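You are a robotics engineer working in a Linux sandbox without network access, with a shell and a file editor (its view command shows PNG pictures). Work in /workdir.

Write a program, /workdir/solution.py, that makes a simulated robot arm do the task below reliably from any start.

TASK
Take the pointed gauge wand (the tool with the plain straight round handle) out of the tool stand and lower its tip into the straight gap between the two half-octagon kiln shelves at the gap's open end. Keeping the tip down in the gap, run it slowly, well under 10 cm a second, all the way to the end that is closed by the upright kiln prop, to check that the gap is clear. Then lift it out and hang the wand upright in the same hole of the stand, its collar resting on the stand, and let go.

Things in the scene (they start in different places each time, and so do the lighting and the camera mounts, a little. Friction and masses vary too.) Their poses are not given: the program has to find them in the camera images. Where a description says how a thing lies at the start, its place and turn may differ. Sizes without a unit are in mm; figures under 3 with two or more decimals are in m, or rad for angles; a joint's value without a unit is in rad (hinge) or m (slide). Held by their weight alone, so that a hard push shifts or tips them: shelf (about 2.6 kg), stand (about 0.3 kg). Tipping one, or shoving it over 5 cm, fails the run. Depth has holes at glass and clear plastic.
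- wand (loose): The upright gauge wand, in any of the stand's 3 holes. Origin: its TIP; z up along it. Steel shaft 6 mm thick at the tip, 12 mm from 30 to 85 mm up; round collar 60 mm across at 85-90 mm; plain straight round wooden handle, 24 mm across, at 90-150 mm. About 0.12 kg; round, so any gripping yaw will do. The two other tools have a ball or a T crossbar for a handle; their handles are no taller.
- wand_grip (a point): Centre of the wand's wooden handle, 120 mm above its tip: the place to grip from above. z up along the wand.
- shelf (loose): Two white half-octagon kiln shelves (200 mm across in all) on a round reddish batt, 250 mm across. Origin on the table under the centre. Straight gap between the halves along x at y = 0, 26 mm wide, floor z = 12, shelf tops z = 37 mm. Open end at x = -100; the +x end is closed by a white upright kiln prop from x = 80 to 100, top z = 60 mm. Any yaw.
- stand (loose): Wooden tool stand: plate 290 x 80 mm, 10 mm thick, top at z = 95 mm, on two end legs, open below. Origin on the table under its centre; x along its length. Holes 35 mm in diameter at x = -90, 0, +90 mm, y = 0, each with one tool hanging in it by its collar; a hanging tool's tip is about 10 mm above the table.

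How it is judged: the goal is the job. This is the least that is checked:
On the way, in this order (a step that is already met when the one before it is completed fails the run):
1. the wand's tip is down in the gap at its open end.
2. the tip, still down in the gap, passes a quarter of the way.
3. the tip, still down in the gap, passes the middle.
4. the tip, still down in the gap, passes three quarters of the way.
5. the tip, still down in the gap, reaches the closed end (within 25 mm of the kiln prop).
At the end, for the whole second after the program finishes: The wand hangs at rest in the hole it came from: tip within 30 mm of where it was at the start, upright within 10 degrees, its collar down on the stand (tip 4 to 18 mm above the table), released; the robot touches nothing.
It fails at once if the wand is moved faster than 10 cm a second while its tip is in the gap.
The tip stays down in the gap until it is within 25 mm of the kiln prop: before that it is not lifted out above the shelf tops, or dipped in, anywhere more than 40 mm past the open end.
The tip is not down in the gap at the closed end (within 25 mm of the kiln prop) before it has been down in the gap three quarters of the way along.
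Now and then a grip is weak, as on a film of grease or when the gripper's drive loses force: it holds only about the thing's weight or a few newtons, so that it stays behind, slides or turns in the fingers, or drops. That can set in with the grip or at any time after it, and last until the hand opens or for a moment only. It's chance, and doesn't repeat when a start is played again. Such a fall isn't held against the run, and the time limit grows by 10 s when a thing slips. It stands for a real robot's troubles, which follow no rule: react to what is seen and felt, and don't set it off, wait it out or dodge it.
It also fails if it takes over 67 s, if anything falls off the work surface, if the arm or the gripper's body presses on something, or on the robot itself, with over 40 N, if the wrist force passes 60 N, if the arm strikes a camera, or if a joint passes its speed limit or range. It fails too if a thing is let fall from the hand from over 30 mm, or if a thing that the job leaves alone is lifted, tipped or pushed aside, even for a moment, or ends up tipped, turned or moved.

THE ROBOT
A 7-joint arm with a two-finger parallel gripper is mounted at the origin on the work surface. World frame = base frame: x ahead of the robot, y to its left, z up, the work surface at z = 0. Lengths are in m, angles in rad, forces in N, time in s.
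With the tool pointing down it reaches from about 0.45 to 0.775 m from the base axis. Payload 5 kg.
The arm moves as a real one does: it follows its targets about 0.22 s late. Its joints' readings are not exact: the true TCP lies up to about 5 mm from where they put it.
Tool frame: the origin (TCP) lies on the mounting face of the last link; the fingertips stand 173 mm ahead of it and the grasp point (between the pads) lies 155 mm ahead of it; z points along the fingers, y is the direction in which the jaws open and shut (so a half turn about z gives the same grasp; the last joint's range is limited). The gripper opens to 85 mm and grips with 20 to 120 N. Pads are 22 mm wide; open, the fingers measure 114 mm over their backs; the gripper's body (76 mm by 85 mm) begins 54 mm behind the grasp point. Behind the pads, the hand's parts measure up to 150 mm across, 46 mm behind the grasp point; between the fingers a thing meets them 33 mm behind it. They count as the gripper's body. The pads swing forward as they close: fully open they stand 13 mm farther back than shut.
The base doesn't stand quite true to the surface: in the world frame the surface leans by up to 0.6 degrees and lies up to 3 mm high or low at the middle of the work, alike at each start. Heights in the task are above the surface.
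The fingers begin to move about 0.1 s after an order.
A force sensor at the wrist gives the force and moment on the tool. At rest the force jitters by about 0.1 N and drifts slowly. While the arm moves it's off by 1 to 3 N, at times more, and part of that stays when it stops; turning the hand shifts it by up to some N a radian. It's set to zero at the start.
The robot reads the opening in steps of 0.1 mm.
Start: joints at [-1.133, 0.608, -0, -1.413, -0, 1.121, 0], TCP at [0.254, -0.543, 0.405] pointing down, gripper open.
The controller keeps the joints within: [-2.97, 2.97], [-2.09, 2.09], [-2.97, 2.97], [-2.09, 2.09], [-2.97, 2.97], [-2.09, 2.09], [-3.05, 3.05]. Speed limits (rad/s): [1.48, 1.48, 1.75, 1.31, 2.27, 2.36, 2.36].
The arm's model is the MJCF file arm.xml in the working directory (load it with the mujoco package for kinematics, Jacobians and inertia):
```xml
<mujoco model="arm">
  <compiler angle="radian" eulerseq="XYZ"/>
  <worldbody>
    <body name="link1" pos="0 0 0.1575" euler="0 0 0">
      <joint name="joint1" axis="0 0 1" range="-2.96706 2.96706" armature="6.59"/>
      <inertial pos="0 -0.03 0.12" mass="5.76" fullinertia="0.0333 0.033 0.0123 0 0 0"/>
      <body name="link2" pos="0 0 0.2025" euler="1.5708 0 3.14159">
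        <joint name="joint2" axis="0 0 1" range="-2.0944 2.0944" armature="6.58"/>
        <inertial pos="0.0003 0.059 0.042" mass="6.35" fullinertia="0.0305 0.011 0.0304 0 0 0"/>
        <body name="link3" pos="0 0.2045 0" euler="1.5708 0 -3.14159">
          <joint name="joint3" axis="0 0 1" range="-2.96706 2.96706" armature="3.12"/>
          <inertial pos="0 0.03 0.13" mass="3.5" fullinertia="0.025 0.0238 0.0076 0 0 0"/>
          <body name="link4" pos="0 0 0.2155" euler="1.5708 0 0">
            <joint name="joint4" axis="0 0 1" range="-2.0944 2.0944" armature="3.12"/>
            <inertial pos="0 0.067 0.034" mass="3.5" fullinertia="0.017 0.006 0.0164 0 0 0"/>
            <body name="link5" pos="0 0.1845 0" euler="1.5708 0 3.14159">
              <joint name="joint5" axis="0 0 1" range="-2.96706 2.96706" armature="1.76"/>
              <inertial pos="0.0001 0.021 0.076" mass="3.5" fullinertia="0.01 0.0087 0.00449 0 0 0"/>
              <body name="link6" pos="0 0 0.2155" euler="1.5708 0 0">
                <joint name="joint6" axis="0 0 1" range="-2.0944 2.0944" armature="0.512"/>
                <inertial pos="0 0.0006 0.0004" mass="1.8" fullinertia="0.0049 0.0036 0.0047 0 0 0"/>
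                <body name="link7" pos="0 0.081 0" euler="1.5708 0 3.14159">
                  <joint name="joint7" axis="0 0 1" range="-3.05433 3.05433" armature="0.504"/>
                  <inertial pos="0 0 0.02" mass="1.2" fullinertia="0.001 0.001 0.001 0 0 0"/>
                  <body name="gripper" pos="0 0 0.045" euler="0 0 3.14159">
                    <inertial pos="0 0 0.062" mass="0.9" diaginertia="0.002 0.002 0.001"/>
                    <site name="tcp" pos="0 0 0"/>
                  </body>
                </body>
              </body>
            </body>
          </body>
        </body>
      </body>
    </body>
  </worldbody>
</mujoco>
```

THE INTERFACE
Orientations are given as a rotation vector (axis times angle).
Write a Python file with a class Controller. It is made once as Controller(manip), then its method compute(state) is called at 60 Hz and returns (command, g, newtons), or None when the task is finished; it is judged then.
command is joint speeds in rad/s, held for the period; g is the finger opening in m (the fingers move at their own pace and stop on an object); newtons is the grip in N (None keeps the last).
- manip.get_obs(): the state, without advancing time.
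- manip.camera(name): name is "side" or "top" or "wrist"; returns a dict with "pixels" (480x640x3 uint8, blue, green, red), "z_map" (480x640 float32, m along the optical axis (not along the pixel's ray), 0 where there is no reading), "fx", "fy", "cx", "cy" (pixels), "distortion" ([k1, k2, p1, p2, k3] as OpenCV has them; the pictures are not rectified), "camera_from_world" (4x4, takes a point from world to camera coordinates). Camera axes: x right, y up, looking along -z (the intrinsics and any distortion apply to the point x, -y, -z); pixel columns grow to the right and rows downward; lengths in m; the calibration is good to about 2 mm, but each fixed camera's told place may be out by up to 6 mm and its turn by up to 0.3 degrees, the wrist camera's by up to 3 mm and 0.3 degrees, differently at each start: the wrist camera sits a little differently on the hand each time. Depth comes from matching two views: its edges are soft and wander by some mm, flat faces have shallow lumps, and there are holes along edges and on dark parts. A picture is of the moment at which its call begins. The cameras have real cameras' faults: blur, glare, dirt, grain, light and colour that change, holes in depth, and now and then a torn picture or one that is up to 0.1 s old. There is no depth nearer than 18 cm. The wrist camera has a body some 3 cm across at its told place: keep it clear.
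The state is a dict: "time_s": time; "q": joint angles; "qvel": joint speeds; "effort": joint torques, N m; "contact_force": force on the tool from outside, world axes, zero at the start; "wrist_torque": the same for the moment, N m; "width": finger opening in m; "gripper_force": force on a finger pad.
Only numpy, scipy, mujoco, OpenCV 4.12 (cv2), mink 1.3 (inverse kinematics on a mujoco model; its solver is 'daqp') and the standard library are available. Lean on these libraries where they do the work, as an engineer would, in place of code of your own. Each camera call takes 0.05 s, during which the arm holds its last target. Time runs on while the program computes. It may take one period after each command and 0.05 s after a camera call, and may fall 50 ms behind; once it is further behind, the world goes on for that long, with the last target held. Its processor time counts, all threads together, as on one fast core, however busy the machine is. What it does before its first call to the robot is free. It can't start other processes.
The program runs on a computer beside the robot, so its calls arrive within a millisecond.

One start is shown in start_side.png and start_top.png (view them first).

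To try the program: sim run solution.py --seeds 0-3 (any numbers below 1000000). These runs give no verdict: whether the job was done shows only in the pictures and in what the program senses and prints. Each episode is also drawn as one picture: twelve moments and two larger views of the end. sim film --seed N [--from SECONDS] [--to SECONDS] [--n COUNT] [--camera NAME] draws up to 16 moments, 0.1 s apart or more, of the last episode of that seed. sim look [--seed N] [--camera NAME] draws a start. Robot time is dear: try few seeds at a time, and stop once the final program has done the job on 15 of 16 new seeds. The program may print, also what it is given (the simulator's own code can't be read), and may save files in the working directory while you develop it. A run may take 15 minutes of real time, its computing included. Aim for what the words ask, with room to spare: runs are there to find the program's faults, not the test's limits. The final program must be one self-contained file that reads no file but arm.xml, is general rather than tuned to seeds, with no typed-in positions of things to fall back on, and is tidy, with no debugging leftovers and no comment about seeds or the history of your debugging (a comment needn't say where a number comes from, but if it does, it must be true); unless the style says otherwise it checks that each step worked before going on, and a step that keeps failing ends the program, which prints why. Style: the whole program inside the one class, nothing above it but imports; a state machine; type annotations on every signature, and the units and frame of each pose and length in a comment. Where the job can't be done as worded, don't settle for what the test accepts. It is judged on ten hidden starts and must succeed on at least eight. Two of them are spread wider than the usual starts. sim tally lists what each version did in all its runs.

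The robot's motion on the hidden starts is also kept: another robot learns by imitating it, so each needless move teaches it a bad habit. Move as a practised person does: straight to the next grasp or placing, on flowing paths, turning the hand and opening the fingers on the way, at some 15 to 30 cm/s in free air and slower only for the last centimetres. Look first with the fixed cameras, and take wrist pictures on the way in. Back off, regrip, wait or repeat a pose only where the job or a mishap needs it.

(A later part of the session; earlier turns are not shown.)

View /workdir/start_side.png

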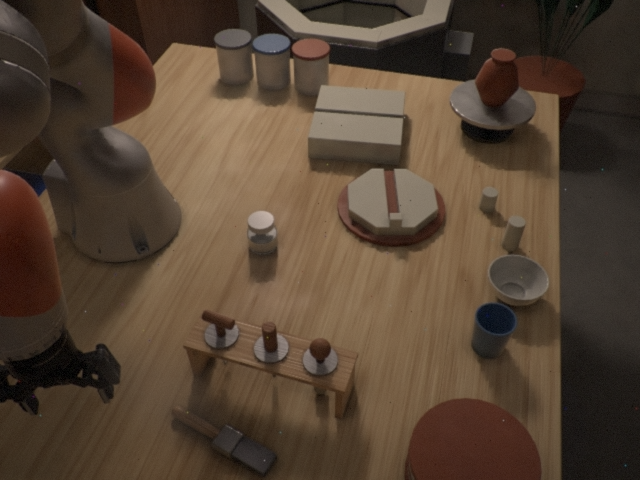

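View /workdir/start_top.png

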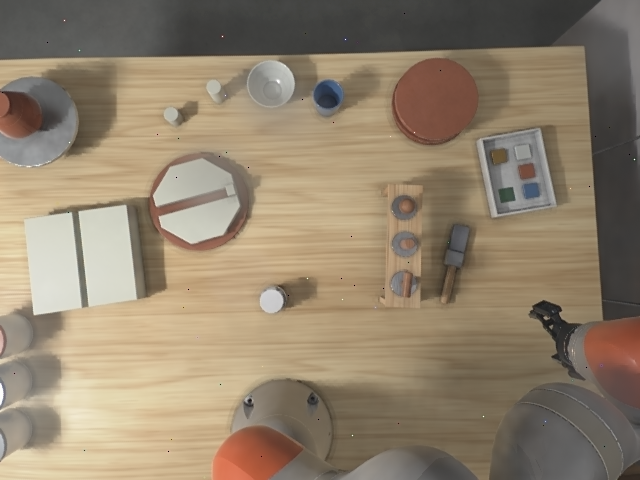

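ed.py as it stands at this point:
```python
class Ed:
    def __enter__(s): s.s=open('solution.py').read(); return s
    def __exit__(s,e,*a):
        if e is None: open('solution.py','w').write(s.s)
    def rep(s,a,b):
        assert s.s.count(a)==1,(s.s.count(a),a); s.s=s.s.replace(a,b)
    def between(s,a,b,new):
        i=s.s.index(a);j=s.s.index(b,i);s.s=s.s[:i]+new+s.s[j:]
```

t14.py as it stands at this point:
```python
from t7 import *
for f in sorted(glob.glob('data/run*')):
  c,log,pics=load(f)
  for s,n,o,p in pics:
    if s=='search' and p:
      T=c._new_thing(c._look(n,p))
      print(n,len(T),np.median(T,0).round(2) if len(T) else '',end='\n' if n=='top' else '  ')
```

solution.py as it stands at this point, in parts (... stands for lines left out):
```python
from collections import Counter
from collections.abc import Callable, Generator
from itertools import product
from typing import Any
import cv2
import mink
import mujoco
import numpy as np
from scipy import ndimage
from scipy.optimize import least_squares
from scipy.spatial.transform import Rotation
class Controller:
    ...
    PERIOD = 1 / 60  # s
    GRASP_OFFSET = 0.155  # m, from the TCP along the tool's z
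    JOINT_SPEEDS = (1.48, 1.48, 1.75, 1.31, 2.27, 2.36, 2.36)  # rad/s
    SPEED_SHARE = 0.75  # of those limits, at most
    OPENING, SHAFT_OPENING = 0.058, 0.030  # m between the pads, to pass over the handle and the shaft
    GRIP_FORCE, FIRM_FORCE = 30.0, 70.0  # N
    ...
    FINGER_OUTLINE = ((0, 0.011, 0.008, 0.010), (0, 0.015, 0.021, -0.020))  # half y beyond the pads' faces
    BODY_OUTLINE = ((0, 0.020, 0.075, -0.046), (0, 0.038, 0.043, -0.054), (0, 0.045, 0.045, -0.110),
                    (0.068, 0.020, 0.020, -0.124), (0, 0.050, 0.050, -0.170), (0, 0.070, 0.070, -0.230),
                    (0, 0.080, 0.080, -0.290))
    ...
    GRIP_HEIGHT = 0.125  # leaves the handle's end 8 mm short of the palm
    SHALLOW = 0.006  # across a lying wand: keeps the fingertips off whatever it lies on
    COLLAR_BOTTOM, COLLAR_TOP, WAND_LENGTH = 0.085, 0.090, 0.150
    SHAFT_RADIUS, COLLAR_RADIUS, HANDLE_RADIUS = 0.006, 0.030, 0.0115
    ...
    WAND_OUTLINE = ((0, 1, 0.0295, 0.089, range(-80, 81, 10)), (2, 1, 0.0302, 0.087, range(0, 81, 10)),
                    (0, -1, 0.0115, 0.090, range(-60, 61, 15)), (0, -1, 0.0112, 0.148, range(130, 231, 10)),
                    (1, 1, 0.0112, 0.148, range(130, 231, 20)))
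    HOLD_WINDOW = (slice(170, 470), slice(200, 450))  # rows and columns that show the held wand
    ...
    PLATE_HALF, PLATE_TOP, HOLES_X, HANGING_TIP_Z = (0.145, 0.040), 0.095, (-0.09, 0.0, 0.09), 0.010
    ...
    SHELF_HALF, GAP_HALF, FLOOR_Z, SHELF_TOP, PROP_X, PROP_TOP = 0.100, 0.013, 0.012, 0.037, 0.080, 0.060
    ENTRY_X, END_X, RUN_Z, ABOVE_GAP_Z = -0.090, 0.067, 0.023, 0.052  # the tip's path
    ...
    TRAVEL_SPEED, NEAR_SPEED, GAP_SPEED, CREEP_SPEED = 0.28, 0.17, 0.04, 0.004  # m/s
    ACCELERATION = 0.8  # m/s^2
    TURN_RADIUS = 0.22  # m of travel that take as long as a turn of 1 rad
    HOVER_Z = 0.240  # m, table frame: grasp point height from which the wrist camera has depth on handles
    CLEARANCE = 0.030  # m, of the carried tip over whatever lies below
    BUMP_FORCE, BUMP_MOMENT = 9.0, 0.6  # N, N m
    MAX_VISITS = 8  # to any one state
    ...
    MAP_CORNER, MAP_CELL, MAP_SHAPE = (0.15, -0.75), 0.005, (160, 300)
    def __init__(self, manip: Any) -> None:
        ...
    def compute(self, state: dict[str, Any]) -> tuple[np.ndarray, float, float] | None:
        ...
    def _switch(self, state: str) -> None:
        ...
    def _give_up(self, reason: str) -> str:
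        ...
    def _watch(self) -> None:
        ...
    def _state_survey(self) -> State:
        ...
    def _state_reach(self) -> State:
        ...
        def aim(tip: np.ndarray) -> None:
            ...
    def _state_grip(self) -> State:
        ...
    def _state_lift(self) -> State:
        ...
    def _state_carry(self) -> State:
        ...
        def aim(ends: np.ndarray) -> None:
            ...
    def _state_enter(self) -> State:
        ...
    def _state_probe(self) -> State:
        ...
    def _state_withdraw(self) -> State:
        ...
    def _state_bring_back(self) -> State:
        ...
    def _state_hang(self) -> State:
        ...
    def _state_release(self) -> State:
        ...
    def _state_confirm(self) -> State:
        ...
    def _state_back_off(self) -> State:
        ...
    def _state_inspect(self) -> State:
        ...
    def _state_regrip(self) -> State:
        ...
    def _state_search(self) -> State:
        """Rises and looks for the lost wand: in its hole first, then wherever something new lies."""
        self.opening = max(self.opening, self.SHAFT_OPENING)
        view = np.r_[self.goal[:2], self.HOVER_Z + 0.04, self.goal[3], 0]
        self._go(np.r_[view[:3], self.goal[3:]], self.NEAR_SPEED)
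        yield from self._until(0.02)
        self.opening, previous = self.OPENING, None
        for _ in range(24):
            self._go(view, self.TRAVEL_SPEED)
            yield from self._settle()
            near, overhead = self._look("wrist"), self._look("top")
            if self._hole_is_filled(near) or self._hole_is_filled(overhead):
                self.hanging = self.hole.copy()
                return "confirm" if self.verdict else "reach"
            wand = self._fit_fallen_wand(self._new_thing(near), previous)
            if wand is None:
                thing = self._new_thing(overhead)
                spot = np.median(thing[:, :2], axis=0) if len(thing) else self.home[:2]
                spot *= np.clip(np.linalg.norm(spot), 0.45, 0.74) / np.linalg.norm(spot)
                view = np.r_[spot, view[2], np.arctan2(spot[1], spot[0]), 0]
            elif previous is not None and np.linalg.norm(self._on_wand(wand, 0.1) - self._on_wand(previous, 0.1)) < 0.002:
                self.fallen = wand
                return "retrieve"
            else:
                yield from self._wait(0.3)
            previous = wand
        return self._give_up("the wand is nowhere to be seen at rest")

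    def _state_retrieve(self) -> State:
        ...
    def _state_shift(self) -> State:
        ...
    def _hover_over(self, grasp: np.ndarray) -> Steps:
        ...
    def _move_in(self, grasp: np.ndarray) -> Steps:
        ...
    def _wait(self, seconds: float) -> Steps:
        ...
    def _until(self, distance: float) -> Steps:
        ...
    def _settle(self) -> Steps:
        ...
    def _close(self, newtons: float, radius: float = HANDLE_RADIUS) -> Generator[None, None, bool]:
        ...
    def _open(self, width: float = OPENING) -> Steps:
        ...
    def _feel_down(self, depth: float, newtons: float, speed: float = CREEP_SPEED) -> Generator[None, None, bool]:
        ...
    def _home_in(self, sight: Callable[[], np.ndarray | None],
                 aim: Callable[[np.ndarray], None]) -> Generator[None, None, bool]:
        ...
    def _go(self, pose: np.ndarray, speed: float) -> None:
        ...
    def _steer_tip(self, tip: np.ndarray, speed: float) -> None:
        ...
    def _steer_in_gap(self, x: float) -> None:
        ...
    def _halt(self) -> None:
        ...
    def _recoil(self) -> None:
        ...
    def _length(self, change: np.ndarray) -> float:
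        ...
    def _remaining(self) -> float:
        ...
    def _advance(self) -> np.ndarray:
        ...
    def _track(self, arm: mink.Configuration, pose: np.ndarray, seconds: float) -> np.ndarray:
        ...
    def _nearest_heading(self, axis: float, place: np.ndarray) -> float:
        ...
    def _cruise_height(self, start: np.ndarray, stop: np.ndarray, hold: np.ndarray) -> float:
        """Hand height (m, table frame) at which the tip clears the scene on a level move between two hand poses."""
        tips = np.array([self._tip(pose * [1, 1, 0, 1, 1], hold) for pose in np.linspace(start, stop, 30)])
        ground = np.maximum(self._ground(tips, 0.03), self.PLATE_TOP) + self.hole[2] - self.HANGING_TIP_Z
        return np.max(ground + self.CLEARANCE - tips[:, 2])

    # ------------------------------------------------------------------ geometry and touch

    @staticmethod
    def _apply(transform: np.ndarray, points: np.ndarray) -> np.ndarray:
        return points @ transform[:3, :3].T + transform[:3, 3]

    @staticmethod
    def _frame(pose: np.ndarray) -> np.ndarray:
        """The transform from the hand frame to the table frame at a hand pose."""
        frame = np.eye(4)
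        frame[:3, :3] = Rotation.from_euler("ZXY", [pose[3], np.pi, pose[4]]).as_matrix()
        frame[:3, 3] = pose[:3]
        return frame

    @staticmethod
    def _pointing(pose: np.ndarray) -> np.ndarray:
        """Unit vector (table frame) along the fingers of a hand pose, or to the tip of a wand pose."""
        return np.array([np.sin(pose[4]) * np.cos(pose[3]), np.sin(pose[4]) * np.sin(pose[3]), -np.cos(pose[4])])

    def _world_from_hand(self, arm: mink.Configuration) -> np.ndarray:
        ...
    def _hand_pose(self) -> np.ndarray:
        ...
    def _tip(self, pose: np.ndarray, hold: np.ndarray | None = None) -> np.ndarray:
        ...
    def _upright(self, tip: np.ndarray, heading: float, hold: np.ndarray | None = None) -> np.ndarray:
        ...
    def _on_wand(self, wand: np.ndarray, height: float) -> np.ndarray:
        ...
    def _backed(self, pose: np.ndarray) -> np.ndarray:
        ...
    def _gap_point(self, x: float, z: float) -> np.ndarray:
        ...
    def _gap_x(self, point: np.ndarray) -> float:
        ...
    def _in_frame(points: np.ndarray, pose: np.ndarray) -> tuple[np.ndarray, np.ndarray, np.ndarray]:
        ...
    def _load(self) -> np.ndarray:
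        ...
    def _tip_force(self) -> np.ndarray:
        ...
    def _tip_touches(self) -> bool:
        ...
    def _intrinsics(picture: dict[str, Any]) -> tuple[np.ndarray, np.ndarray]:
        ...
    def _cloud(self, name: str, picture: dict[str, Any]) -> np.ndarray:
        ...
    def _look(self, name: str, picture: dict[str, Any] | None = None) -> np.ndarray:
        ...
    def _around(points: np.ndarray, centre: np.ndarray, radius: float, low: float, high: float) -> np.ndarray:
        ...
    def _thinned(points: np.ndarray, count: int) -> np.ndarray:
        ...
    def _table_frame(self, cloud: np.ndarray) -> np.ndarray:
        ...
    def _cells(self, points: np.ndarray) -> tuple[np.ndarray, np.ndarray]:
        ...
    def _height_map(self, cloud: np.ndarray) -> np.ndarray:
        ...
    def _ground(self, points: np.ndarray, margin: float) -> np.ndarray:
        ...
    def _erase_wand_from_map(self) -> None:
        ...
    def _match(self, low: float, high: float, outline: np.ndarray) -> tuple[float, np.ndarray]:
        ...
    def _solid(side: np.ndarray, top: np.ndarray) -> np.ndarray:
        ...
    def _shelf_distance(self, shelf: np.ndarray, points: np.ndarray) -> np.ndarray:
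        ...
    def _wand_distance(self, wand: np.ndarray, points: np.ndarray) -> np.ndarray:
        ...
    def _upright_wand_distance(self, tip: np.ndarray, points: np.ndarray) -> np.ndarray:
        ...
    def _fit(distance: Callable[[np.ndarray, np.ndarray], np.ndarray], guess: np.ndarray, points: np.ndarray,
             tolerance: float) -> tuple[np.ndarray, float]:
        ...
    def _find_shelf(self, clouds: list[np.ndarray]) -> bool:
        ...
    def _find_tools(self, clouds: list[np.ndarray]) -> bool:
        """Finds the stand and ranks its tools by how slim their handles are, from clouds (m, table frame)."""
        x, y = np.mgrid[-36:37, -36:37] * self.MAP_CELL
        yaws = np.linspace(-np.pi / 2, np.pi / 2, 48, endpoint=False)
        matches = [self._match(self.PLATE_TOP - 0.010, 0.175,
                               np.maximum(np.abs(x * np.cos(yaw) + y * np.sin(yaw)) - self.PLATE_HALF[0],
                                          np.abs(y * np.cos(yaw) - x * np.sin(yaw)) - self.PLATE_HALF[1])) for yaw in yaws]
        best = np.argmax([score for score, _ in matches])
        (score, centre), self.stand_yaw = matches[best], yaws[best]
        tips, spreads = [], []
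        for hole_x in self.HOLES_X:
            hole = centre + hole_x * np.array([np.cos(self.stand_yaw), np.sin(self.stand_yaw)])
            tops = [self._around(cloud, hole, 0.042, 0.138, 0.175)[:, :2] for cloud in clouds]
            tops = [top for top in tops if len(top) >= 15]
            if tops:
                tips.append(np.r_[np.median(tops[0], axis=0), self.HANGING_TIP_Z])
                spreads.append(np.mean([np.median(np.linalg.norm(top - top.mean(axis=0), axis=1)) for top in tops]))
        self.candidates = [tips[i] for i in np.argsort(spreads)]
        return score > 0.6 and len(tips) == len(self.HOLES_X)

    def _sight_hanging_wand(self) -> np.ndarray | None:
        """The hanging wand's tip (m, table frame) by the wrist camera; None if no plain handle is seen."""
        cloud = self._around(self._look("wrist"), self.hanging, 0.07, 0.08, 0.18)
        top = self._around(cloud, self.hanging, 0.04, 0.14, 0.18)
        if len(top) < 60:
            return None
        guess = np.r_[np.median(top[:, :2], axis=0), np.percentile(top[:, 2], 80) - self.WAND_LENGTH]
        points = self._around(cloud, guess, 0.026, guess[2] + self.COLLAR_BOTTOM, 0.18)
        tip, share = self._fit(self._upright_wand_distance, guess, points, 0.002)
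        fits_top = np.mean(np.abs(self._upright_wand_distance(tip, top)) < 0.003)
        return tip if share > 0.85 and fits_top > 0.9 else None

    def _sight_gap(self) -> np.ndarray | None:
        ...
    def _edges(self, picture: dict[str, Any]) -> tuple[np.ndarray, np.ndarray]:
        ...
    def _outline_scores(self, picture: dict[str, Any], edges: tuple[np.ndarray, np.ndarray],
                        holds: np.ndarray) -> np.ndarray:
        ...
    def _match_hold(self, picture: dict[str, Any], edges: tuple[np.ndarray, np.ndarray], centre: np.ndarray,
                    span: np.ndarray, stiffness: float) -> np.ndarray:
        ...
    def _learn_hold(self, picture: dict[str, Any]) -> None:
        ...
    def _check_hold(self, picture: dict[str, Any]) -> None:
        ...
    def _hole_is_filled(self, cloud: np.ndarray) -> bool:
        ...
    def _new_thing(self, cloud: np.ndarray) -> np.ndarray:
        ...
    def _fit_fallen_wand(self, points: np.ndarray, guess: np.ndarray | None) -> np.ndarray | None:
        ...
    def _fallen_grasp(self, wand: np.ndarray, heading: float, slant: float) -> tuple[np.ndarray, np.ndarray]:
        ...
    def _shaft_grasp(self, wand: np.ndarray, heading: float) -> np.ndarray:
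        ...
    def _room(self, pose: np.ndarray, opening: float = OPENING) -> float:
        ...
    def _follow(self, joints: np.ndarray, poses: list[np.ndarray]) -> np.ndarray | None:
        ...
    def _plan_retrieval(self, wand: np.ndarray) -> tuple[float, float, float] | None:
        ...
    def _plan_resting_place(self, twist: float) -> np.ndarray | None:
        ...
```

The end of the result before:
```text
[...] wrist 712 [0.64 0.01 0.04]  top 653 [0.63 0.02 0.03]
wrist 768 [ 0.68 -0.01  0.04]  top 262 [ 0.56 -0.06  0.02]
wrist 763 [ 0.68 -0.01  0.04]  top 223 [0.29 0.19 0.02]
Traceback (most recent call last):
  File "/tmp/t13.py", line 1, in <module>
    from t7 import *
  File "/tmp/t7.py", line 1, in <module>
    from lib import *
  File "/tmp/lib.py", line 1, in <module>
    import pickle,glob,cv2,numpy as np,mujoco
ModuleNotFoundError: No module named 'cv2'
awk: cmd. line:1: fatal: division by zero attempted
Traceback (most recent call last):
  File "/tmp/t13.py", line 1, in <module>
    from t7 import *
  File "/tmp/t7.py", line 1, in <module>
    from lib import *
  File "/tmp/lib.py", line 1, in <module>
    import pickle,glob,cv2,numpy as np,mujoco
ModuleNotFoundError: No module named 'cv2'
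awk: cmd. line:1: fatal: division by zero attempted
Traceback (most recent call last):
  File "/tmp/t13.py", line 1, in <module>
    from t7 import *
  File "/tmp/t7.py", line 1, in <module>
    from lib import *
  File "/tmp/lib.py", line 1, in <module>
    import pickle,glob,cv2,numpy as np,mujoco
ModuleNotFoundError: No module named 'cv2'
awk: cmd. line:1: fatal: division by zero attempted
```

```bash
cd /workdir; rm /tmp/solution.py /tmp/t7.py /tmp/t13.py /tmp/lib.py; python - <<'E'
from ed import Ed
with Ed() as e:
  e.rep('share > 0.85 and fits_top > 0.9 else','share > 0.92 and fits_top > 0.95 else')
  e.rep('self._look("wrist"), self._look("top")','self._look("wrist"), self._look("top", self._without_fringes(self.manip.camera("top")))')
  e.between("                thing = self._new_thing(overhead)","                spot *=",'''                spots = [np.median(thing[:, :2], axis=0) for thing in map(self._new_thing, (overhead, near)) if len(thing)]
                untried = [spot for spot in spots if np.linalg.norm(spot - view[:2]) > 0.04]
                spot = (untried + [self.home[:2].copy()])[0]  # from its start the arm hides nothing
''')
  e.rep('''    @staticmethod
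    def _around''','''    @staticmethod
    def _without_fringes(picture: dict[str, Any]) -> dict[str, Any]:
        """The picture without the false depths that surround things far in front, such as the arm."""
        depth = picture["z_map"]
        nearest = cv2.erode(np.where(depth > 0, depth, np.float32(10)), np.ones((13, 13), np.uint8))
        return {**picture, "z_map": np.where(depth - nearest < 0.12, depth, 0)}

    @staticmethod
    def _around''')
E
sed -i 's/c._look(n,p)/c._look(n,c._without_fringes(p) if n=="top" else p)/' t14.py; python t14.py
cp solution.py /tmp/keep.txt; for z in 0.138 0.130 0.124; do sed "s/0.042, 0.138/0.042, $z/" /tmp/keep.txt > solution.py; python t13.py | grep -o 'spread \[.*\] off' | tr -d '[]a-z' | awk '{d=$2-$1; if(m==""||d<m)m=d; s+=d} END{print m,s/NR}'; done; cp /tmp/keep.txt solution.py
```

```text
wrist 638 [ 0.5  -0.04  0.03]  top 110 [ 0.46 -0.1   0.03]
wrist 644 [ 0.5  -0.04  0.03]  top 97 [ 0.46 -0.11  0.02]
wrist 823 [0.64 0.06 0.07]  top 449 [0.64 0.07 0.06]
wrist 834 [0.64 0.06 0.07]  top 0 
wrist 834 [0.64 0.06 0.07]  top 0 
wrist 768 [0.58 0.31 0.05]  top 0 
wrist 565 [0.56 0.33 0.04]  top 0 
wrist 581 [0.56 0.33 0.04]  top 0 
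wrist 638 [ 0.5  -0.03  0.03]  top 179 [ 0.47 -0.09  0.03]
wrist 642 [ 0.5  -0.03  0.03]  top 166 [ 0.47 -0.09  0.03]
wrist 0   top 435 [0.65 0.05 0.03]
wrist 0   top 426 [0.65 0.04 0.03]
wrist 0   top 425 [0.65 0.04 0.03]
wrist 0   top 416 [0.65 0.04 0.03]
wrist 261 [0.36 0.07 0.04]  top 614 [0.35 0.07 0.03]
wrist 273 [0.36 0.07 0.04]  top 580 [0.35 0.07 0.03]
wrist 773 [0.56 0.06 0.04]  top 0 
wrist 760 [0.56 0.06 0.04]  top 0 
wrist 767 [0.56 0.06 0.04]  top 0 
wrist 0   top 653 [0.52 0.06 0.06]
wrist 944 [0.52 0.05 0.08]  top 0 
wrist 947 [0.52 0.05 0.08]  top 0 
wrist 709 [0.64 0.01 0.04]  top 472 [0.64 0.   0.03]
wrist 712 [0.64 0.01 0.04]  top 472 [0.64 0.   0.03]
wrist 768 [ 0.68 -0.01  0.04]  top 0 
wrist 763 [ 0.68 -0.01  0.04]  top 0 
0.7 1.6
1.6 2.39
1.5 2.545
```

```bash
cd /workdir; sed -i "s/0.042, 0.138/0.042, 0.130/" solution.py; sed -n 1,480p solution.py
```

```bash
cd /workdir; sed -n 480,700p solution.py; awk 'length>120{print FILENAME": "FNR": "length}' solution.py
```

```text
from collections import Counter
from collections.abc import Callable, Generator
from itertools import product
from typing import Any

import cv2
import mink
import mujoco
import numpy as np
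from scipy import ndimage
from scipy.optimize import least_squares
from scipy.spatial.transform import Rotation


class Controller:
    """Takes the gauge wand, runs its tip along the gap between the shelves, and hangs it back.

    Each state is a generator that yields once a control period and returns the next state's name:
        survey > reach > grip > lift > carry > enter > probe > withdraw > bring_back > hang > release
    Mishaps lead through back_off (a bump), inspect and regrip (contact or a slip in the gap),
    or search, shift and retrieve (a dropped wand).

    Units are m, rad, s and N throughout. Frames and poses:
        table frame  the world frame levelled on the work surface, which is its z = 0
        hand frame   the tool's axes, with the origin at the grasp point
        hand pose    [x, y, z, heading, pitch], table frame: the grasp point, the bearing of the
                     hand's x axis, and the fingers' swing from straight down towards that bearing
        wand pose    [x, y, z, heading, pitch], table frame: the tip, and the direction from handle
                     to tip, given as for the fingers
        shelf pose   [x, y, z, yaw], table frame
        hold         [x, y, z, pitch], hand frame: the wand's grip point and its swing about y
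    """

    State = Generator[None, None, str]
    Steps = Generator[None, None, None]

    # Robot.
    PERIOD = 1 / 60  # s
    GRASP_OFFSET = 0.155  # m, from the TCP along the tool's z
    JOINT_SPEEDS = (1.48, 1.48, 1.75, 1.31, 2.27, 2.36, 2.36)  # rad/s
    SPEED_SHARE = 0.75  # of those limits, at most
    OPENING, SHAFT_OPENING = 0.058, 0.030  # m between the pads, to pass over the handle and the shaft
    GRIP_FORCE, FIRM_FORCE = 30.0, 70.0  # N
    # Sections of the hand, camera and wrist (m, hand frame): centre x, half x, half y, z.
    FINGER_OUTLINE = ((0, 0.011, 0.008, 0.010), (0, 0.015, 0.021, -0.020))  # half y beyond the pads' faces
    BODY_OUTLINE = ((0, 0.020, 0.075, -0.046), (0, 0.038, 0.043, -0.054), (0, 0.045, 0.045, -0.110),
                    (0.068, 0.020, 0.020, -0.124), (0, 0.050, 0.050, -0.170), (0, 0.070, 0.070, -0.230),
                    (0, 0.080, 0.080, -0.290))

    # Wand (m, from its tip along its axis).
    GRIP_HEIGHT = 0.125  # leaves the handle's end 8 mm short of the palm
    SHALLOW = 0.006  # across a lying wand: keeps the fingertips off whatever it lies on
    COLLAR_BOTTOM, COLLAR_TOP, WAND_LENGTH = 0.085, 0.090, 0.150
    SHAFT_RADIUS, COLLAR_RADIUS, HANDLE_RADIUS = 0.006, 0.030, 0.0115
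    # Arcs of the held wand in the wrist picture: channel (redness, brightness, farness), sign of its change
    # going outwards, radius (m), height (m), and bearings (degrees) from the hand's x axis.
    WAND_OUTLINE = ((0, 1, 0.0295, 0.089, range(-80, 81, 10)), (2, 1, 0.0302, 0.087, range(0, 81, 10)),
                    (0, -1, 0.0115, 0.090, range(-60, 61, 15)), (0, -1, 0.0112, 0.148, range(130, 231, 10)),
                    (1, 1, 0.0112, 0.148, range(130, 231, 20)))
    HOLD_WINDOW = (slice(170, 470), slice(200, 450))  # rows and columns that show the held wand
    # Stand (m, stand frame).
    PLATE_HALF, PLATE_TOP, HOLES_X, HANGING_TIP_Z = (0.145, 0.040), 0.095, (-0.09, 0.0, 0.09), 0.010
    # Shelf (m, shelf frame).
    SHELF_HALF, GAP_HALF, FLOOR_Z, SHELF_TOP, PROP_X, PROP_TOP = 0.100, 0.013, 0.012, 0.037, 0.080, 0.060
    ENTRY_X, END_X, RUN_Z, ABOVE_GAP_Z = -0.090, 0.067, 0.023, 0.052  # the tip's path

    # Motion.
    TRAVEL_SPEED, NEAR_SPEED, GAP_SPEED, CREEP_SPEED = 0.28, 0.17, 0.04, 0.004  # m/s
    ACCELERATION = 0.8  # m/s^2
    TURN_RADIUS = 0.22  # m of travel that take as long as a turn of 1 rad
    HOVER_Z = 0.240  # m, table frame: grasp point height from which the wrist camera has depth on handles
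    CLEARANCE = 0.030  # m, of the carried tip over whatever lies below
    BUMP_FORCE, BUMP_MOMENT = 9.0, 0.6  # N, N m
    MAX_VISITS = 8  # to any one state

    # Height map over the arm's reach (m, table frame).
    MAP_CORNER, MAP_CELL, MAP_SHAPE = (0.15, -0.75), 0.005, (160, 300)

    def __init__(self, manip: Any) -> None:
        self.manip = manip
        self.model = mujoco.MjModel.from_xml_path("arm.xml")
        self.sensed = mink.Configuration(self.model)
        self.planned = mink.Configuration(self.model)
        self.tcp_task = mink.FrameTask("tcp", "site", position_cost=1.0, orientation_cost=0.5, lm_damping=0.01)
        self.elbow_task = mink.PostureTask(self.model, cost=[0, 0, 0.01, 0, 0, 0, 0])
        self.elbow_task.set_target(np.zeros(7))
        speeds = {f"joint{i + 1}": self.SPEED_SHARE * limit for i, limit in enumerate(self.JOINT_SPEEDS)}
        self.limits = [mink.ConfigurationLimit(self.model, gain=0.2, min_distance_from_limits=0.04),
                       mink.VelocityLimit(self.model, speeds)]

        self.obs = manip.get_obs()
        self.planned.update(self.obs["q"])
        self.world_from_table = np.eye(4)
        self.home = self._hand_pose()  # hand pose at the start
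        self.target = self.home.copy()  # hand pose commanded now
        self.goal = self.home.copy()  # hand pose once all strokes have run out
        self.strokes: list[tuple[list[float], np.ndarray]] = []  # share per period, change of hand pose
        self.straining = False  # a joint is at its speed cap, so the target waits a period
        self.opening = float(self.obs["width"])  # m
        self.newtons = self.GRIP_FORCE
        self.rest_wrench = np.zeros(6)  # N and N m, world axes: the sensor's reading without contact
        self.rays: dict[str, np.ndarray] = {}  # per camera: each pixel's point at 1 m depth, camera frame

        self.heights = np.zeros(self.MAP_SHAPE, np.float32)  # m, table frame: the scene at the start
        self.shelf = np.zeros(4)  # shelf pose
        self.stand_yaw = 0.0  # rad, table frame
        self.candidates: list[np.ndarray] = []  # hanging tips, most wand-like first (m, table frame)
        self.hanging = np.zeros(3)  # the wand's tip as last seen in the stand (m, table frame)
        self.hole: np.ndarray | None = None  # the wand's tip as first seen there (m, table frame)
        self.fallen = np.zeros(5)  # wand pose after a drop
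        self.hang_heading = 0.0  # rad, table frame
        self.hold = np.zeros(4)
        self.hold_bias = np.zeros(4)  # what a picture of the hold reads above the truth
        self.seen_hold = np.zeros(4)  # the hold as last read from a picture
        self.camera_from_hand = np.eye(4)

        self.holding = False
        self.held_aslant = False  # picked up from where it fell
        self.slipped = False  # the wand has been seen to slip since the fingers last closed
        self.verdict = ""  # what the run along the gap found; empty until it is over
        self.after_bump = ""  # state to resume after unexpected contact; empty where contact is expected
        self.resume = ""
        self.visits: Counter[str] = Counter()
        self.state = ""
        self._switch("survey")

    # ------------------------------------------------------------------ state machine

    def compute(self, state: dict[str, Any]) -> tuple[np.ndarray, float, float] | None:
        """Returns joint speeds (rad/s), finger opening (m) and grip (N), or None at the end."""
        self.obs = state
        self._watch()
        while self.state != "end":
            try:
                next(self.routine)
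            except StopIteration as finished:
                self._switch(finished.value)
            else:
                return self._advance(), self.opening, self.newtons
        return None

    def _switch(self, state: str) -> None:
        self.visits[state] += 1
        if self.visits[state] > self.MAX_VISITS:
            state = self._give_up(f"step '{state}' keeps failing")
        self.state, self.after_bump = state, ""
        if state != "end":
            self.routine = getattr(self, f"_state_{state}")()

    def _give_up(self, reason: str) -> str:
        print(f"Stopped in '{self.state}': {reason}.")
        return "end"

    def _watch(self) -> None:
        """Interrupts the running state when the wand is lost or the hand bumps into something."""
        if self.holding and self.obs["width"] < self.SHAFT_RADIUS:
            print("The wand has left the fingers.")
            self.holding = False
            self._halt()
            self._switch("search")
            return
        if self.after_bump:
            if abs(self._hand_pose()[4] - self.goal[4]) > 0.05:
                self.rest_wrench[3:] = self.obs["wrist_torque"]  # pitching shifts the hand's own moment
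            load = self._load()
            if np.linalg.norm(load[:3]) > self.BUMP_FORCE or np.linalg.norm(load[3:]) > self.BUMP_MOMENT:
                print(f"Unexpected contact in '{self.state}'.")
                self.resume = self.after_bump
                self._switch("back_off")
            else:
                self.rest_wrench += load * self.PERIOD / 0.5

    # ------------------------------------------------------------------ states of the job

    def _state_survey(self) -> State:
        """Finds the table, the shelf, the stand and the wand with the fixed cameras."""
        for _ in range(4):
            clouds = [self._cloud(name, self.manip.camera(name)) for name in ("top", "side")]
            frames = [self._table_frame(cloud) for cloud in clouds]
            clouds = [self._apply(np.linalg.inv(frame), cloud) for frame, cloud in zip(frames, clouds)]
            self.heights = self._height_map(clouds[0])
            if self._find_shelf(clouds) and self._find_tools(clouds):
                self.world_from_table = np.mean(frames, axis=0)
                self.home = self._hand_pose()
                self.target, self.goal = self.home.copy(), self.home.copy()
                self.hanging = self.candidates.pop(0)
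                return "reach"
            yield
        return self._give_up("the fixed cameras do not show both the shelf and the stand")

    def _state_reach(self) -> State:
        """Goes over the wand, confirms it with the wrist camera on the way, and comes down around it."""
        self.after_bump, self.opening = "reach", self.OPENING
        heading = self._nearest_heading(self.stand_yaw, self.hanging)

        def aim(tip: np.ndarray) -> None:
            self.hanging = tip
            self._go(np.r_[tip[:2], self.HOVER_Z, heading, 0], self.TRAVEL_SPEED)

        aim(self.hanging)
        yield from self._until(0.11)
        if not (yield from self._home_in(self._sight_hanging_wand, aim)):
            if self.hole is not None:
                return "search"
            print("The wrist camera does not confirm a plain round handle; trying the next tool.")
            self.candidates.append(self.hanging)
            self.hanging = self.candidates.pop(0)
            return "reach"
        if self.hole is None:
            self.hole = self.hanging.copy()
            self._erase_wand_from_map()
        self.hang_heading, self.hold = heading, np.zeros(4)
        yield from self._until(0.035)
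        self._go(self._upright(self.hanging, heading), self.NEAR_SPEED)
        yield from self._until(0.0)
        yield from self._wait(0.2)  # the arm's last millimetres overlap the fingers' delay
        return "grip"

    def _state_grip(self) -> State:
        """Closes on the handle and records how a good hold looks to the wrist camera."""
        if not (yield from self._close(self.GRIP_FORCE)):
            on_handle = self.obs["width"] > self.HANDLE_RADIUS
            yield from self._open()
            if on_handle:
                return "grip"
            self._go(np.r_[self.goal[:2], self.HOVER_Z, self.goal[3:]], self.NEAR_SPEED)
            yield from self._until(0.02)
            return "reach"
        self.held_aslant = False
        self._learn_hold(self.manip.camera("wrist"))
        return "lift"

    def _state_lift(self) -> State:
        """Draws the wand out of its hole, and hangs it back for a new grip if it does not follow."""
        entry = self._upright(self._gap_point(self.ENTRY_X, 0), self.goal[3])
        rise = self._cruise_height(self.goal, entry, self.hold) - self.goal[2]
        self._go(self.goal + [0, 0, rise, 0, 0], self.TRAVEL_SPEED)
        yield from self._until(rise - 0.055)
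        self.after_bump = "hang"
        self._check_hold(self.manip.camera("wrist"))
        if self.slipped or self.obs["gripper_force"] < 0.3 * self.GRIP_FORCE:
            self._halt()
            yield from self._settle()
            return "hang"
        yield from self._until(0.02)
        return "carry"

    def _state_carry(self) -> State:
        """Carries the wand over the open end, sighting the shelf on the way.

        The jaws are turned to close along the gap, so that the wand is pushed by a pad's face.
        """
        self.after_bump = "carry"
        entry = self._gap_point(self.ENTRY_X, 0)
        heading = self._nearest_heading(self.shelf[3] + np.pi / 2, entry)
        height = self._tip(self.goal)[2]

        def aim(ends: np.ndarray) -> None:
            self._go(self._upright(np.r_[ends[:2], height], heading), self.TRAVEL_SPEED)

        aim(entry)
        yield from self._until(0.10)
        if not (yield from self._home_in(self._sight_gap, aim)):
            self.verdict = "The wrist camera cannot make out the gap, so it was not checked."
            return "bring_back"
        yield from self._until(0.035)
        return "enter"

    def _state_enter(self) -> State:
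        """Lowers the tip into the gap's open end."""
        self.after_bump = "carry"
        self._steer_tip(self._gap_point(self.ENTRY_X, self.ABOVE_GAP_Z), self.NEAR_SPEED)
        yield from self._until(0.02)
        self._sight_gap()
        self._steer_tip(self._gap_point(self.ENTRY_X, self.ABOVE_GAP_Z), self.NEAR_SPEED)
        yield from self._until(0.002)
        self._steer_in_gap(self.ENTRY_X)
        yield from self._until(0.001)
        return "regrip" if self.slipped else "probe"

    def _state_probe(self) -> State:
        """Runs the tip along the gap, feeling for contact and looking at the hold now and then."""
        self._steer_in_gap(self.END_X)
        slipped_before, touches = self.slipped, 0
        for look_at in (0.105, 0.055, 0.004, 0.0):  # m still to go
            if self._remaining() < look_at:
                continue
            while self._remaining() > look_at:
                yield
                touches = touches + 1 if self._tip_touches() else 0
                if touches >= 3 or self.slipped != slipped_before:
                    return "inspect"
                if self.obs["width"] > 2 * self.HANDLE_RADIUS + 0.005:  # the wand is prying the fingers apart
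                    self._halt()
                    return "regrip"
            if look_at:
                self._check_hold(self.manip.camera("wrist"))
        arrived = self._gap_x(self._tip(self._hand_pose())) > self.PROP_X - 0.025
        self.verdict = "The gap is clear." if arrived else "The gap's closed end is out of the arm's reach."
        return "regrip" if self.slipped else "withdraw"

    def _state_withdraw(self) -> State:
        """Lifts the tip slowly out of the gap, making sure that the wand comes along."""
        self.after_bump = "bring_back"
        x = self._gap_x(self._tip(self.goal))
        self._steer_tip(self._gap_point(x, self.SHELF_TOP + 0.010), self.GAP_SPEED)
        yield from self._until(0.008)
        self._check_hold(self.manip.camera("wrist"))
        if self.slipped:
            self._halt()
            return "regrip"
        yield from self._until(0.002)
        return "bring_back"

    def _state_bring_back(self) -> State:
        """Rises and carries the wand over its hole."""
        self.after_bump = "bring_back"
        seated = self._upright(self.hole, self.hang_heading)
        level = self._cruise_height(self.goal, seated, self.hold)
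        self._go(np.r_[self.goal[:2], level, self.goal[3:]], self.TRAVEL_SPEED)
        yield from self._until(0.025)
        above = self.hole + [0, 0, level - seated[2]]
        self._go(self._upright(above, self.hang_heading), self.TRAVEL_SPEED)
        yield from self._until(0.10)
        self._check_hold(self.manip.camera("wrist"))
        self._go(self._upright(above, self.hang_heading), self.TRAVEL_SPEED)
        yield from self._until(0.012)
        return "hang"

    def _state_hang(self) -> State:
        """Lowers the wand through its hole until the collar is felt to rest on the stand."""
        self.after_bump = "bring_back"
        self._check_hold(self.manip.camera("wrist"))
        unsure = self.held_aslant or self.slipped or self.hold[2:].any()
        margin = 0.008 if unsure else 0.0018  # m above the expected seat, where feeling begins
        self._go(self._upright(self.hole + [0, 0, margin], self.hang_heading),
                 self.NEAR_SPEED / 2 if unsure else self.NEAR_SPEED)
        yield from self._until(0.0003)
        self.after_bump = ""
        yield from self._feel_down(margin + 0.008, 3.5)
        return "release"

    def _state_release(self) -> State:
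        """Lets go, rises clear, and checks that the wand hangs in its hole."""
        yield from self._open()
        self._go(np.r_[self.goal[:2], self.HOVER_Z, self.goal[3:]], self.TRAVEL_SPEED)
        self.hanging = self.hole.copy()
        if not self.verdict or self.held_aslant:
            yield from self._until(0.02)
            return "confirm" if self.verdict else "reach"
        return "confirm"

    def _state_confirm(self) -> State:
        """Ends the job once the wrist camera shows the wand hanging where it was taken from."""
        heading = self._nearest_heading(self.stand_yaw, self.hole) if self.goal[4] else self.goal[3]
        self._go(np.r_[self.hole[:2], self.HOVER_Z, heading, 0], self.TRAVEL_SPEED)
        yield from self._settle()
        for _ in range(3):
            tip = self._sight_hanging_wand()
            if tip is not None and abs(tip[2] - self.hole[2]) < 0.006:
                print(f"{self.verdict} The wand hangs in its hole.")
                return "end"
            yield
        return "search"

    # ------------------------------------------------------------------ states for mishaps

    def _state_back_off(self) -> State:
        """Retreats upwards from an unexpected contact. At the hole, shifts the aim the way its rim pushed."""
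        push = self._tip_force()
        self._recoil()
        yield from self._until(0.0)
        at_hole = self.holding and np.linalg.norm((self._tip(self.goal) - self.hole)[:2]) < 0.02
        if at_hole and np.linalg.norm(push) > 1.0:
            self.hole[:2] += 0.004 * push / np.linalg.norm(push)
        self._go(self.goal + [0, 0, 0.03, 0, 0], self.GAP_SPEED)
        yield from self._settle()
        if self.holding:
            self._check_hold(self.manip.camera("wrist"))
        else:
            self._go(np.r_[self.goal[:2], max(self.goal[2], self.HOVER_Z), self.goal[3:]], self.NEAR_SPEED)
            yield from self._until(0.01)
        self.rest_wrench += self._load()
        return self.resume

    def _state_inspect(self) -> State:
        """Stops in the gap and tells a slip from a wall, the floor, the prop or an obstruction."""
        self._halt()
        yield from self._settle()
        push, lift, hold_before = self._tip_force(), self._load()[2], self.hold.copy()
        self._check_hold(self.manip.camera("wrist"))
        x = self._gap_x(self._tip(self.goal))
        along = np.array([np.cos(self.shelf[3]), np.sin(self.shelf[3])])
        across = np.array([-along[1], along[0]])
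        if np.array_equal(self.hold, hold_before):
            if lift > max(2.5, np.linalg.norm(push)):
                self.shelf[2] += 0.003
            elif abs(push @ across) > max(0.15, abs(push @ along)):
                self.shelf[:2] += 0.003 * np.sign(push @ across) * across
            elif push @ along < -2.0:
                at_prop = x > self.PROP_X - 0.025
                self.verdict = "The gap is clear." if at_prop else f"The gap is blocked {x + self.SHELF_HALF:.3f} m in."
                self._steer_in_gap(x - 0.003)
                return "withdraw"
        self._steer_in_gap(x - 0.001)
        yield from self._settle()
        self.rest_wrench += self._load()
        return "probe"

    def _state_regrip(self) -> State:
        """Stands a wand that has slipped on the gap's floor, and renews the grip there.

        The hand presses gently down. A grip that resists has recovered and is kept. One that slides is
        back at the middle of the handle, and opens for a moment too short for the wand to topple.
        """
        yield from self._settle()
        self._check_hold(self.manip.camera("wrist"))
        x = self._gap_x(self._tip(self.goal))
        self._steer_tip(self._gap_point(x, self.FLOOR_Z + 0.002), self.GAP_SPEED)
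        yield from self._until(0.0)
        standing_z = self.shelf[2] + self.FLOOR_Z + self.GRIP_HEIGHT  # m, table frame: the wand's grip point
        firm = yield from self._feel_down(max(self.goal[2] - standing_z + 0.003, 0.006), 8.0, 2 * self.CREEP_SPEED)
        yield from self._settle()
        if not firm:
            self.holding, self.opening = False, self.OPENING
            yield from self._wait(0.04 + 0.03 * self.visits["regrip"])
            if not (yield from self._close(self.GRIP_FORCE)):
                return "search"
        self._check_hold(self.manip.camera("wrist"))
        self.hold[2], self.slipped = self.goal[2] - standing_z, False
        self._steer_in_gap(x)
        yield from self._settle()
        self.rest_wrench += self._load()
        return "withdraw" if self.verdict else "probe"

    def _state_search(self) -> State:
        """Rises and looks for the lost wand: in its hole first, then wherever something new lies."""
        self.opening = max(self.opening, self.SHAFT_OPENING)
        view = np.r_[self.goal[:2], self.HOVER_Z + 0.04, self.goal[3], 0]
        self._go(np.r_[view[:3], self.goal[3:]], self.NEAR_SPEED)
        yield from self._until(0.02)
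        self.opening, previous = self.OPENING, None
        for _ in range(24):
            self._go(view, self.TRAVEL_SPEED)
            yield from self._settle()
            near, overhead = self._look("wrist"), self._look("top", self._without_fringes(self.manip.camera("top")))
            if self._hole_is_filled(near) or self._hole_is_filled(overhead):
                self.hanging = self.hole.copy()
                return "confirm" if self.verdict else "reach"
            wand = self._fit_fallen_wand(self._new_thing(near), previous)
            if wand is None:
                spots = [np.median(thing[:, :2], axis=0) for thing in map(self._new_thing, (overhead, near)) if len(thing)]
                untried = [spot for spot in spots if np.linalg.norm(spot - view[:2]) > 0.04]
                spot = (untried + [self.home[:2].copy()])[0]  # from its start the arm hides nothing
                spot *= np.clip(np.linalg.norm(spot), 0.45, 0.74) / np.linalg.norm(spot)
                view = np.r_[spot, view[2], np.arctan2(spot[1], spot[0]), 0]
            elif previous is not None and np.linalg.norm(self._on_wand(wand, 0.1) - self._on_wand(previous, 0.1)) < 0.002:
                self.fallen = wand
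                return "retrieve"
            else:
                yield from self._wait(0.3)
            previous = wand
        return self._give_up("the wand is nowhere to be seen at rest")

    def _state_retrieve(self) -> State:
        """Picks up the fallen wand with the hand aslant, so that it can be turned upright and hung."""
        plan = self._plan_retrieval(self.fallen)
        if plan is None:
            return "shift"
        heading, slant, self.hang_heading = plan
        yield from self._hover_over(self._fallen_grasp(self.fallen, heading, slant)[0])
        grasp, self.hold = self._fallen_grasp(self.fallen, heading, slant)
        yield from self._move_in(grasp)
        if not (yield from self._close(self.FIRM_FORCE)):
            yield from self._open()
            return "search"
        self.held_aslant = True
        self._go(self.goal + [0, 0, 0.03, 0, 0], self.GAP_SPEED)  # slow, as the tip may lie in the gap
        yield from self._until(0.002)
        return "bring_back"
```

```text
        return "bring_back"

    def _state_shift(self) -> State:
        """Lifts a wand that lies awkwardly by its shaft, and lays it where it can be retrieved."""
        heading = self._nearest_heading(self.fallen[3], self.fallen)
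        grasp = self._shaft_grasp(self.fallen, heading)
        resting = self._plan_resting_place(heading - self.fallen[3])
        if resting is None or self._room(grasp, self.SHAFT_OPENING) < -0.004:
            return self._give_up("the fallen wand cannot be reached without a collision")
        place = self._shaft_grasp(resting, resting[3] + heading - self.fallen[3])
        yield from self._hover_over(grasp)
        self.opening = self.SHAFT_OPENING
        yield from self._move_in(self._shaft_grasp(self.fallen, heading))
        if (yield from self._close(self.FIRM_FORCE, self.SHAFT_RADIUS)):
            self._go(self.goal + [0, 0, 0.03, 0, 0], self.GAP_SPEED)  # slow, as the tip may lie in the gap
            yield from self._until(0.002)
            level = self._ground(np.linspace(grasp, place, 30), 0.11).max() + 0.09
            for pose in (np.r_[grasp[:2], level, grasp[3:]], np.r_[place[:2], level, place[3:]]):
                self._go(pose, self.TRAVEL_SPEED)
                yield from self._until(0.015)
            self._go(place + [0, 0, 0.008, 0, 0], self.NEAR_SPEED / 2)
            yield from self._settle()
            self.rest_wrench += self._load()
            yield from self._feel_down(0.018, 2.0)
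        yield from self._open(self.SHAFT_OPENING)
        return "search"

    # ------------------------------------------------------------------ steps shared by states

    def _hover_over(self, grasp: np.ndarray) -> Steps:
        """Lines the hand up behind a hand pose at the fallen wand, and measures the wand from there."""
        self.after_bump = "search"
        backed = self._backed(grasp)
        self._go(np.r_[backed[:2], self.goal[2], grasp[3:]], self.TRAVEL_SPEED)
        yield from self._until(0.04)
        self._go(backed, self.NEAR_SPEED)
        yield from self._settle()
        wand = self._fit_fallen_wand(self._new_thing(self._look("wrist")), self.fallen)
        if wand is not None and self._pointing(wand) @ self._pointing(self.fallen) > 0.9:
            self.fallen = wand

    def _move_in(self, grasp: np.ndarray) -> Steps:
        """Brings the open fingers around the fallen wand, to a hand pose."""
        self._go(self._backed(grasp), self.NEAR_SPEED)
        self._go(grasp, self.NEAR_SPEED / 2)
        yield from self._settle()
        self.after_bump = ""

    def _wait(self, seconds: float) -> Steps:
        for _ in range(round(seconds / self.PERIOD)):
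            yield

    def _until(self, distance: float) -> Steps:
        """Waits until the target is within a distance (m) of the goal."""
        while self._remaining() > distance:
            yield

    def _settle(self) -> Steps:
        """Waits until the lagging arm has caught up with the goal."""
        yield from self._until(0.0)
        yield from self._wait(0.3)

    def _close(self, newtons: float, radius: float = HANDLE_RADIUS) -> Generator[None, None, bool]:
        """Closes the fingers; True if they press on something of the given radius (m)."""
        self.opening, self.newtons = 0.0, newtons
        yield from self._wait(0.15)  # the fingers' delay
        pressing = 0
        for _ in range(round(1.2 / self.PERIOD)):
            yield
            pressing = pressing + 1 if self.obs["gripper_force"] > 0.6 * newtons else 0
            if pressing >= 3:
                self.holding = abs(self.obs["width"] - 2 * radius) < 0.005
                self.slipped = False
                return self.holding
        return False

    def _open(self, width: float = OPENING) -> Steps:
        """Opens the fingers to a width (m) and waits until they are off the wand."""
        self.holding, self.opening = False, width
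        clear = min(self.obs["width"] + 0.008, width - 0.002)
        for _ in range(round(1.0 / self.PERIOD)):
            yield
            if self.obs["width"] > clear:
                return

    def _feel_down(self, depth: float, newtons: float, speed: float = CREEP_SPEED) -> Generator[None, None, bool]:
        """Creeps down by at most a depth (m) at a speed (m/s); True if stopped by the given force."""
        self._go(self.goal - [0, 0, depth, 0, 0], speed)
        while self.strokes:
            braking = self._hand_pose()[2] - self.target[2] > 0.004  # the reading is then off by some N
            if self._load()[2] > (self.BUMP_FORCE if braking else newtons):
                self._recoil()
                return True
            yield
        return False

    def _home_in(self, sight: Callable[[], np.ndarray | None],
                 aim: Callable[[np.ndarray], None]) -> Generator[None, None, bool]:
        """Re-aims by wrist pictures until two agree, as a single one may be stale or torn.

        A sighting is one or more points (m, table frame). False if none can be confirmed.
        """
        sightings: list[np.ndarray] = []
        tries_at_rest = 0
        while tries_at_rest < 4:
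            tries_at_rest += not self.strokes
            seen = sight()
            if seen is not None:
                aim(seen)
                if any(np.abs(seen - earlier).max() < 0.003 for earlier in sightings):
                    return True
                sightings.append(seen)
            yield from self._wait(0.2)
        return False

    # ------------------------------------------------------------------ motion

    def _go(self, pose: np.ndarray, speed: float) -> None:
        """Adds a smooth stroke from the goal to a hand pose, at up to a speed (m/s).

        Strokes overlap those still under way, which rounds corners and blends in corrections.
        """
        change, self.goal = pose - self.goal, pose.copy()
        length = self._length(change)
        if length < 1e-6:
            return
        ramp = max(min(speed / self.ACCELERATION, np.sqrt(length / self.ACCELERATION)), 0.12)  # s
        cruise = np.ones(int(np.ceil(max(length / speed, ramp) / self.PERIOD)))
        shares = np.convolve(cruise, np.hanning(round(1.3 * ramp / self.PERIOD) + 2)[1:-1])
        self.strokes.append((list(shares / shares.sum()), change))

    def _steer_tip(self, tip: np.ndarray, speed: float) -> None:
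        """Takes the upright wand's tip to a point (m, table frame) at up to a speed (m/s)."""
        self._go(self._upright(tip, self.goal[3]), speed)

    def _steer_in_gap(self, x: float) -> None:
        """Takes the tip to x (m, shelf frame) in the gap; lower after a slip, so that it cannot slide far again."""
        self._steer_tip(self._gap_point(x, self.FLOOR_Z + 0.005 if self.slipped else self.RUN_Z), self.GAP_SPEED)

    def _halt(self) -> None:
        self.strokes, self.goal = [], self.target.copy()

    def _recoil(self) -> None:
        """Pulls the target back to where the lagging hand is, so that it presses no further."""
        self._halt()
        here = np.r_[self._hand_pose()[:3] + [0, 0, 0.0003], self.target[3:]]
        self.strokes, self.goal = [([0.5] * 2, here - self.target)], here

    def _length(self, change: np.ndarray) -> float:
        """Size (m) of a change of hand pose, counting a turn as the travel that takes as long."""
        return max(np.linalg.norm(change[:3]), self.TURN_RADIUS * np.linalg.norm(change[3:]))

    def _remaining(self) -> float:
        """Distance (m) from the target to the goal."""
        return self._length(self.goal - self.target) if self.strokes else 0.0

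    def _advance(self) -> np.ndarray:
        """Moves the target on by one period and returns the joint speeds (rad/s) that follow it."""
        if not self.straining:
            for shares, change in self.strokes:
                self.target = self.target + shares.pop(0) * change
            self.strokes = [stroke for stroke in self.strokes if stroke[0]]
        speeds = self._track(self.planned, self.target, self.PERIOD)
        self.straining = not self.straining and np.any(np.abs(speeds) > 0.99 * self.SPEED_SHARE * np.array(self.JOINT_SPEEDS))
        return speeds

    def _track(self, arm: mink.Configuration, pose: np.ndarray, seconds: float) -> np.ndarray:
        """Steps an arm model towards a hand pose and returns the joint speeds (rad/s) used."""
        tcp = self.world_from_table @ self._frame(pose)
        tcp[:3, 3] -= self.GRASP_OFFSET * tcp[:3, 2]
        self.tcp_task.set_target(mink.SE3.from_matrix(tcp))
        speeds = mink.solve_ik(arm, [self.tcp_task, self.elbow_task], seconds, "daqp", 1e-5, limits=self.limits)
        arm.integrate_inplace(speeds, seconds)
        return speeds

    def _nearest_heading(self, axis: float, place: np.ndarray) -> float:
        """The heading (rad) along an axis that needs the least turn and suits the wrist at a place (m)."""
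        options = axis + np.pi * np.arange(-4, 5)
        options = options[np.abs(options - np.arctan2(place[1], place[0])) < 2.5]
        return options[np.abs(options - self.goal[3]).argmin()]

    def _cruise_height(self, start: np.ndarray, stop: np.ndarray, hold: np.ndarray) -> float:
        """Hand height (m, table frame) at which the tip clears the scene on a level move between two hand poses."""
        tips = np.array([self._tip(pose * [1, 1, 0, 1, 1], hold) for pose in np.linspace(start, stop, 30)])
        ground = np.maximum(self._ground(tips, 0.03), self.PLATE_TOP) + self.hole[2] - self.HANGING_TIP_Z
        return np.max(ground + self.CLEARANCE - tips[:, 2])

    # ------------------------------------------------------------------ geometry and touch

    @staticmethod
    def _apply(transform: np.ndarray, points: np.ndarray) -> np.ndarray:
        return points @ transform[:3, :3].T + transform[:3, 3]

    @staticmethod
    def _frame(pose: np.ndarray) -> np.ndarray:
        """The transform from the hand frame to the table frame at a hand pose."""
        frame = np.eye(4)
        frame[:3, :3] = Rotation.from_euler("ZXY", [pose[3], np.pi, pose[4]]).as_matrix()
        frame[:3, 3] = pose[:3]
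        return frame

    @staticmethod
    def _pointing(pose: np.ndarray) -> np.ndarray:
        """Unit vector (table frame) along the fingers of a hand pose, or to the tip of a wand pose."""
        return np.array([np.sin(pose[4]) * np.cos(pose[3]), np.sin(pose[4]) * np.sin(pose[3]), -np.cos(pose[4])])

    def _world_from_hand(self, arm: mink.Configuration) -> np.ndarray:
        frame = arm.get_transform_frame_to_world("tcp", "site").as_matrix()
        frame[:3, 3] += self.GRASP_OFFSET * frame[:3, 2]
        return frame

    def _hand_pose(self) -> np.ndarray:
        """The hand pose that the joint readings give."""
        self.sensed.update(self.obs["q"])
        frame = np.linalg.inv(self.world_from_table) @ self._world_from_hand(self.sensed)
        return np.r_[frame[:3, 3], np.arctan2(frame[0, 1], -frame[1, 1]), np.arctan2(frame[2, 0], -frame[2, 2])]

    def _tip(self, pose: np.ndarray, hold: np.ndarray | None = None) -> np.ndarray:
        """The held wand's tip (m, table frame) at a hand pose."""
        hold = self.hold if hold is None else hold
        return self._apply(self._frame(pose), hold[:3] + self.GRIP_HEIGHT * np.array([np.sin(hold[3]), 0, np.cos(hold[3])]))
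solution.py: 452: 123
solution.py: 457: 122
solution.py: 643: 126
solution.py: 700: 124
solution.py: 762: 124
solution.py: 844: 126
solution.py: 891: 123
solution.py: 976: 122
solution.py: 984: 124
solution.py: 999: 130
solution.py: 1093: 121
solution.py: 1116: 124
```

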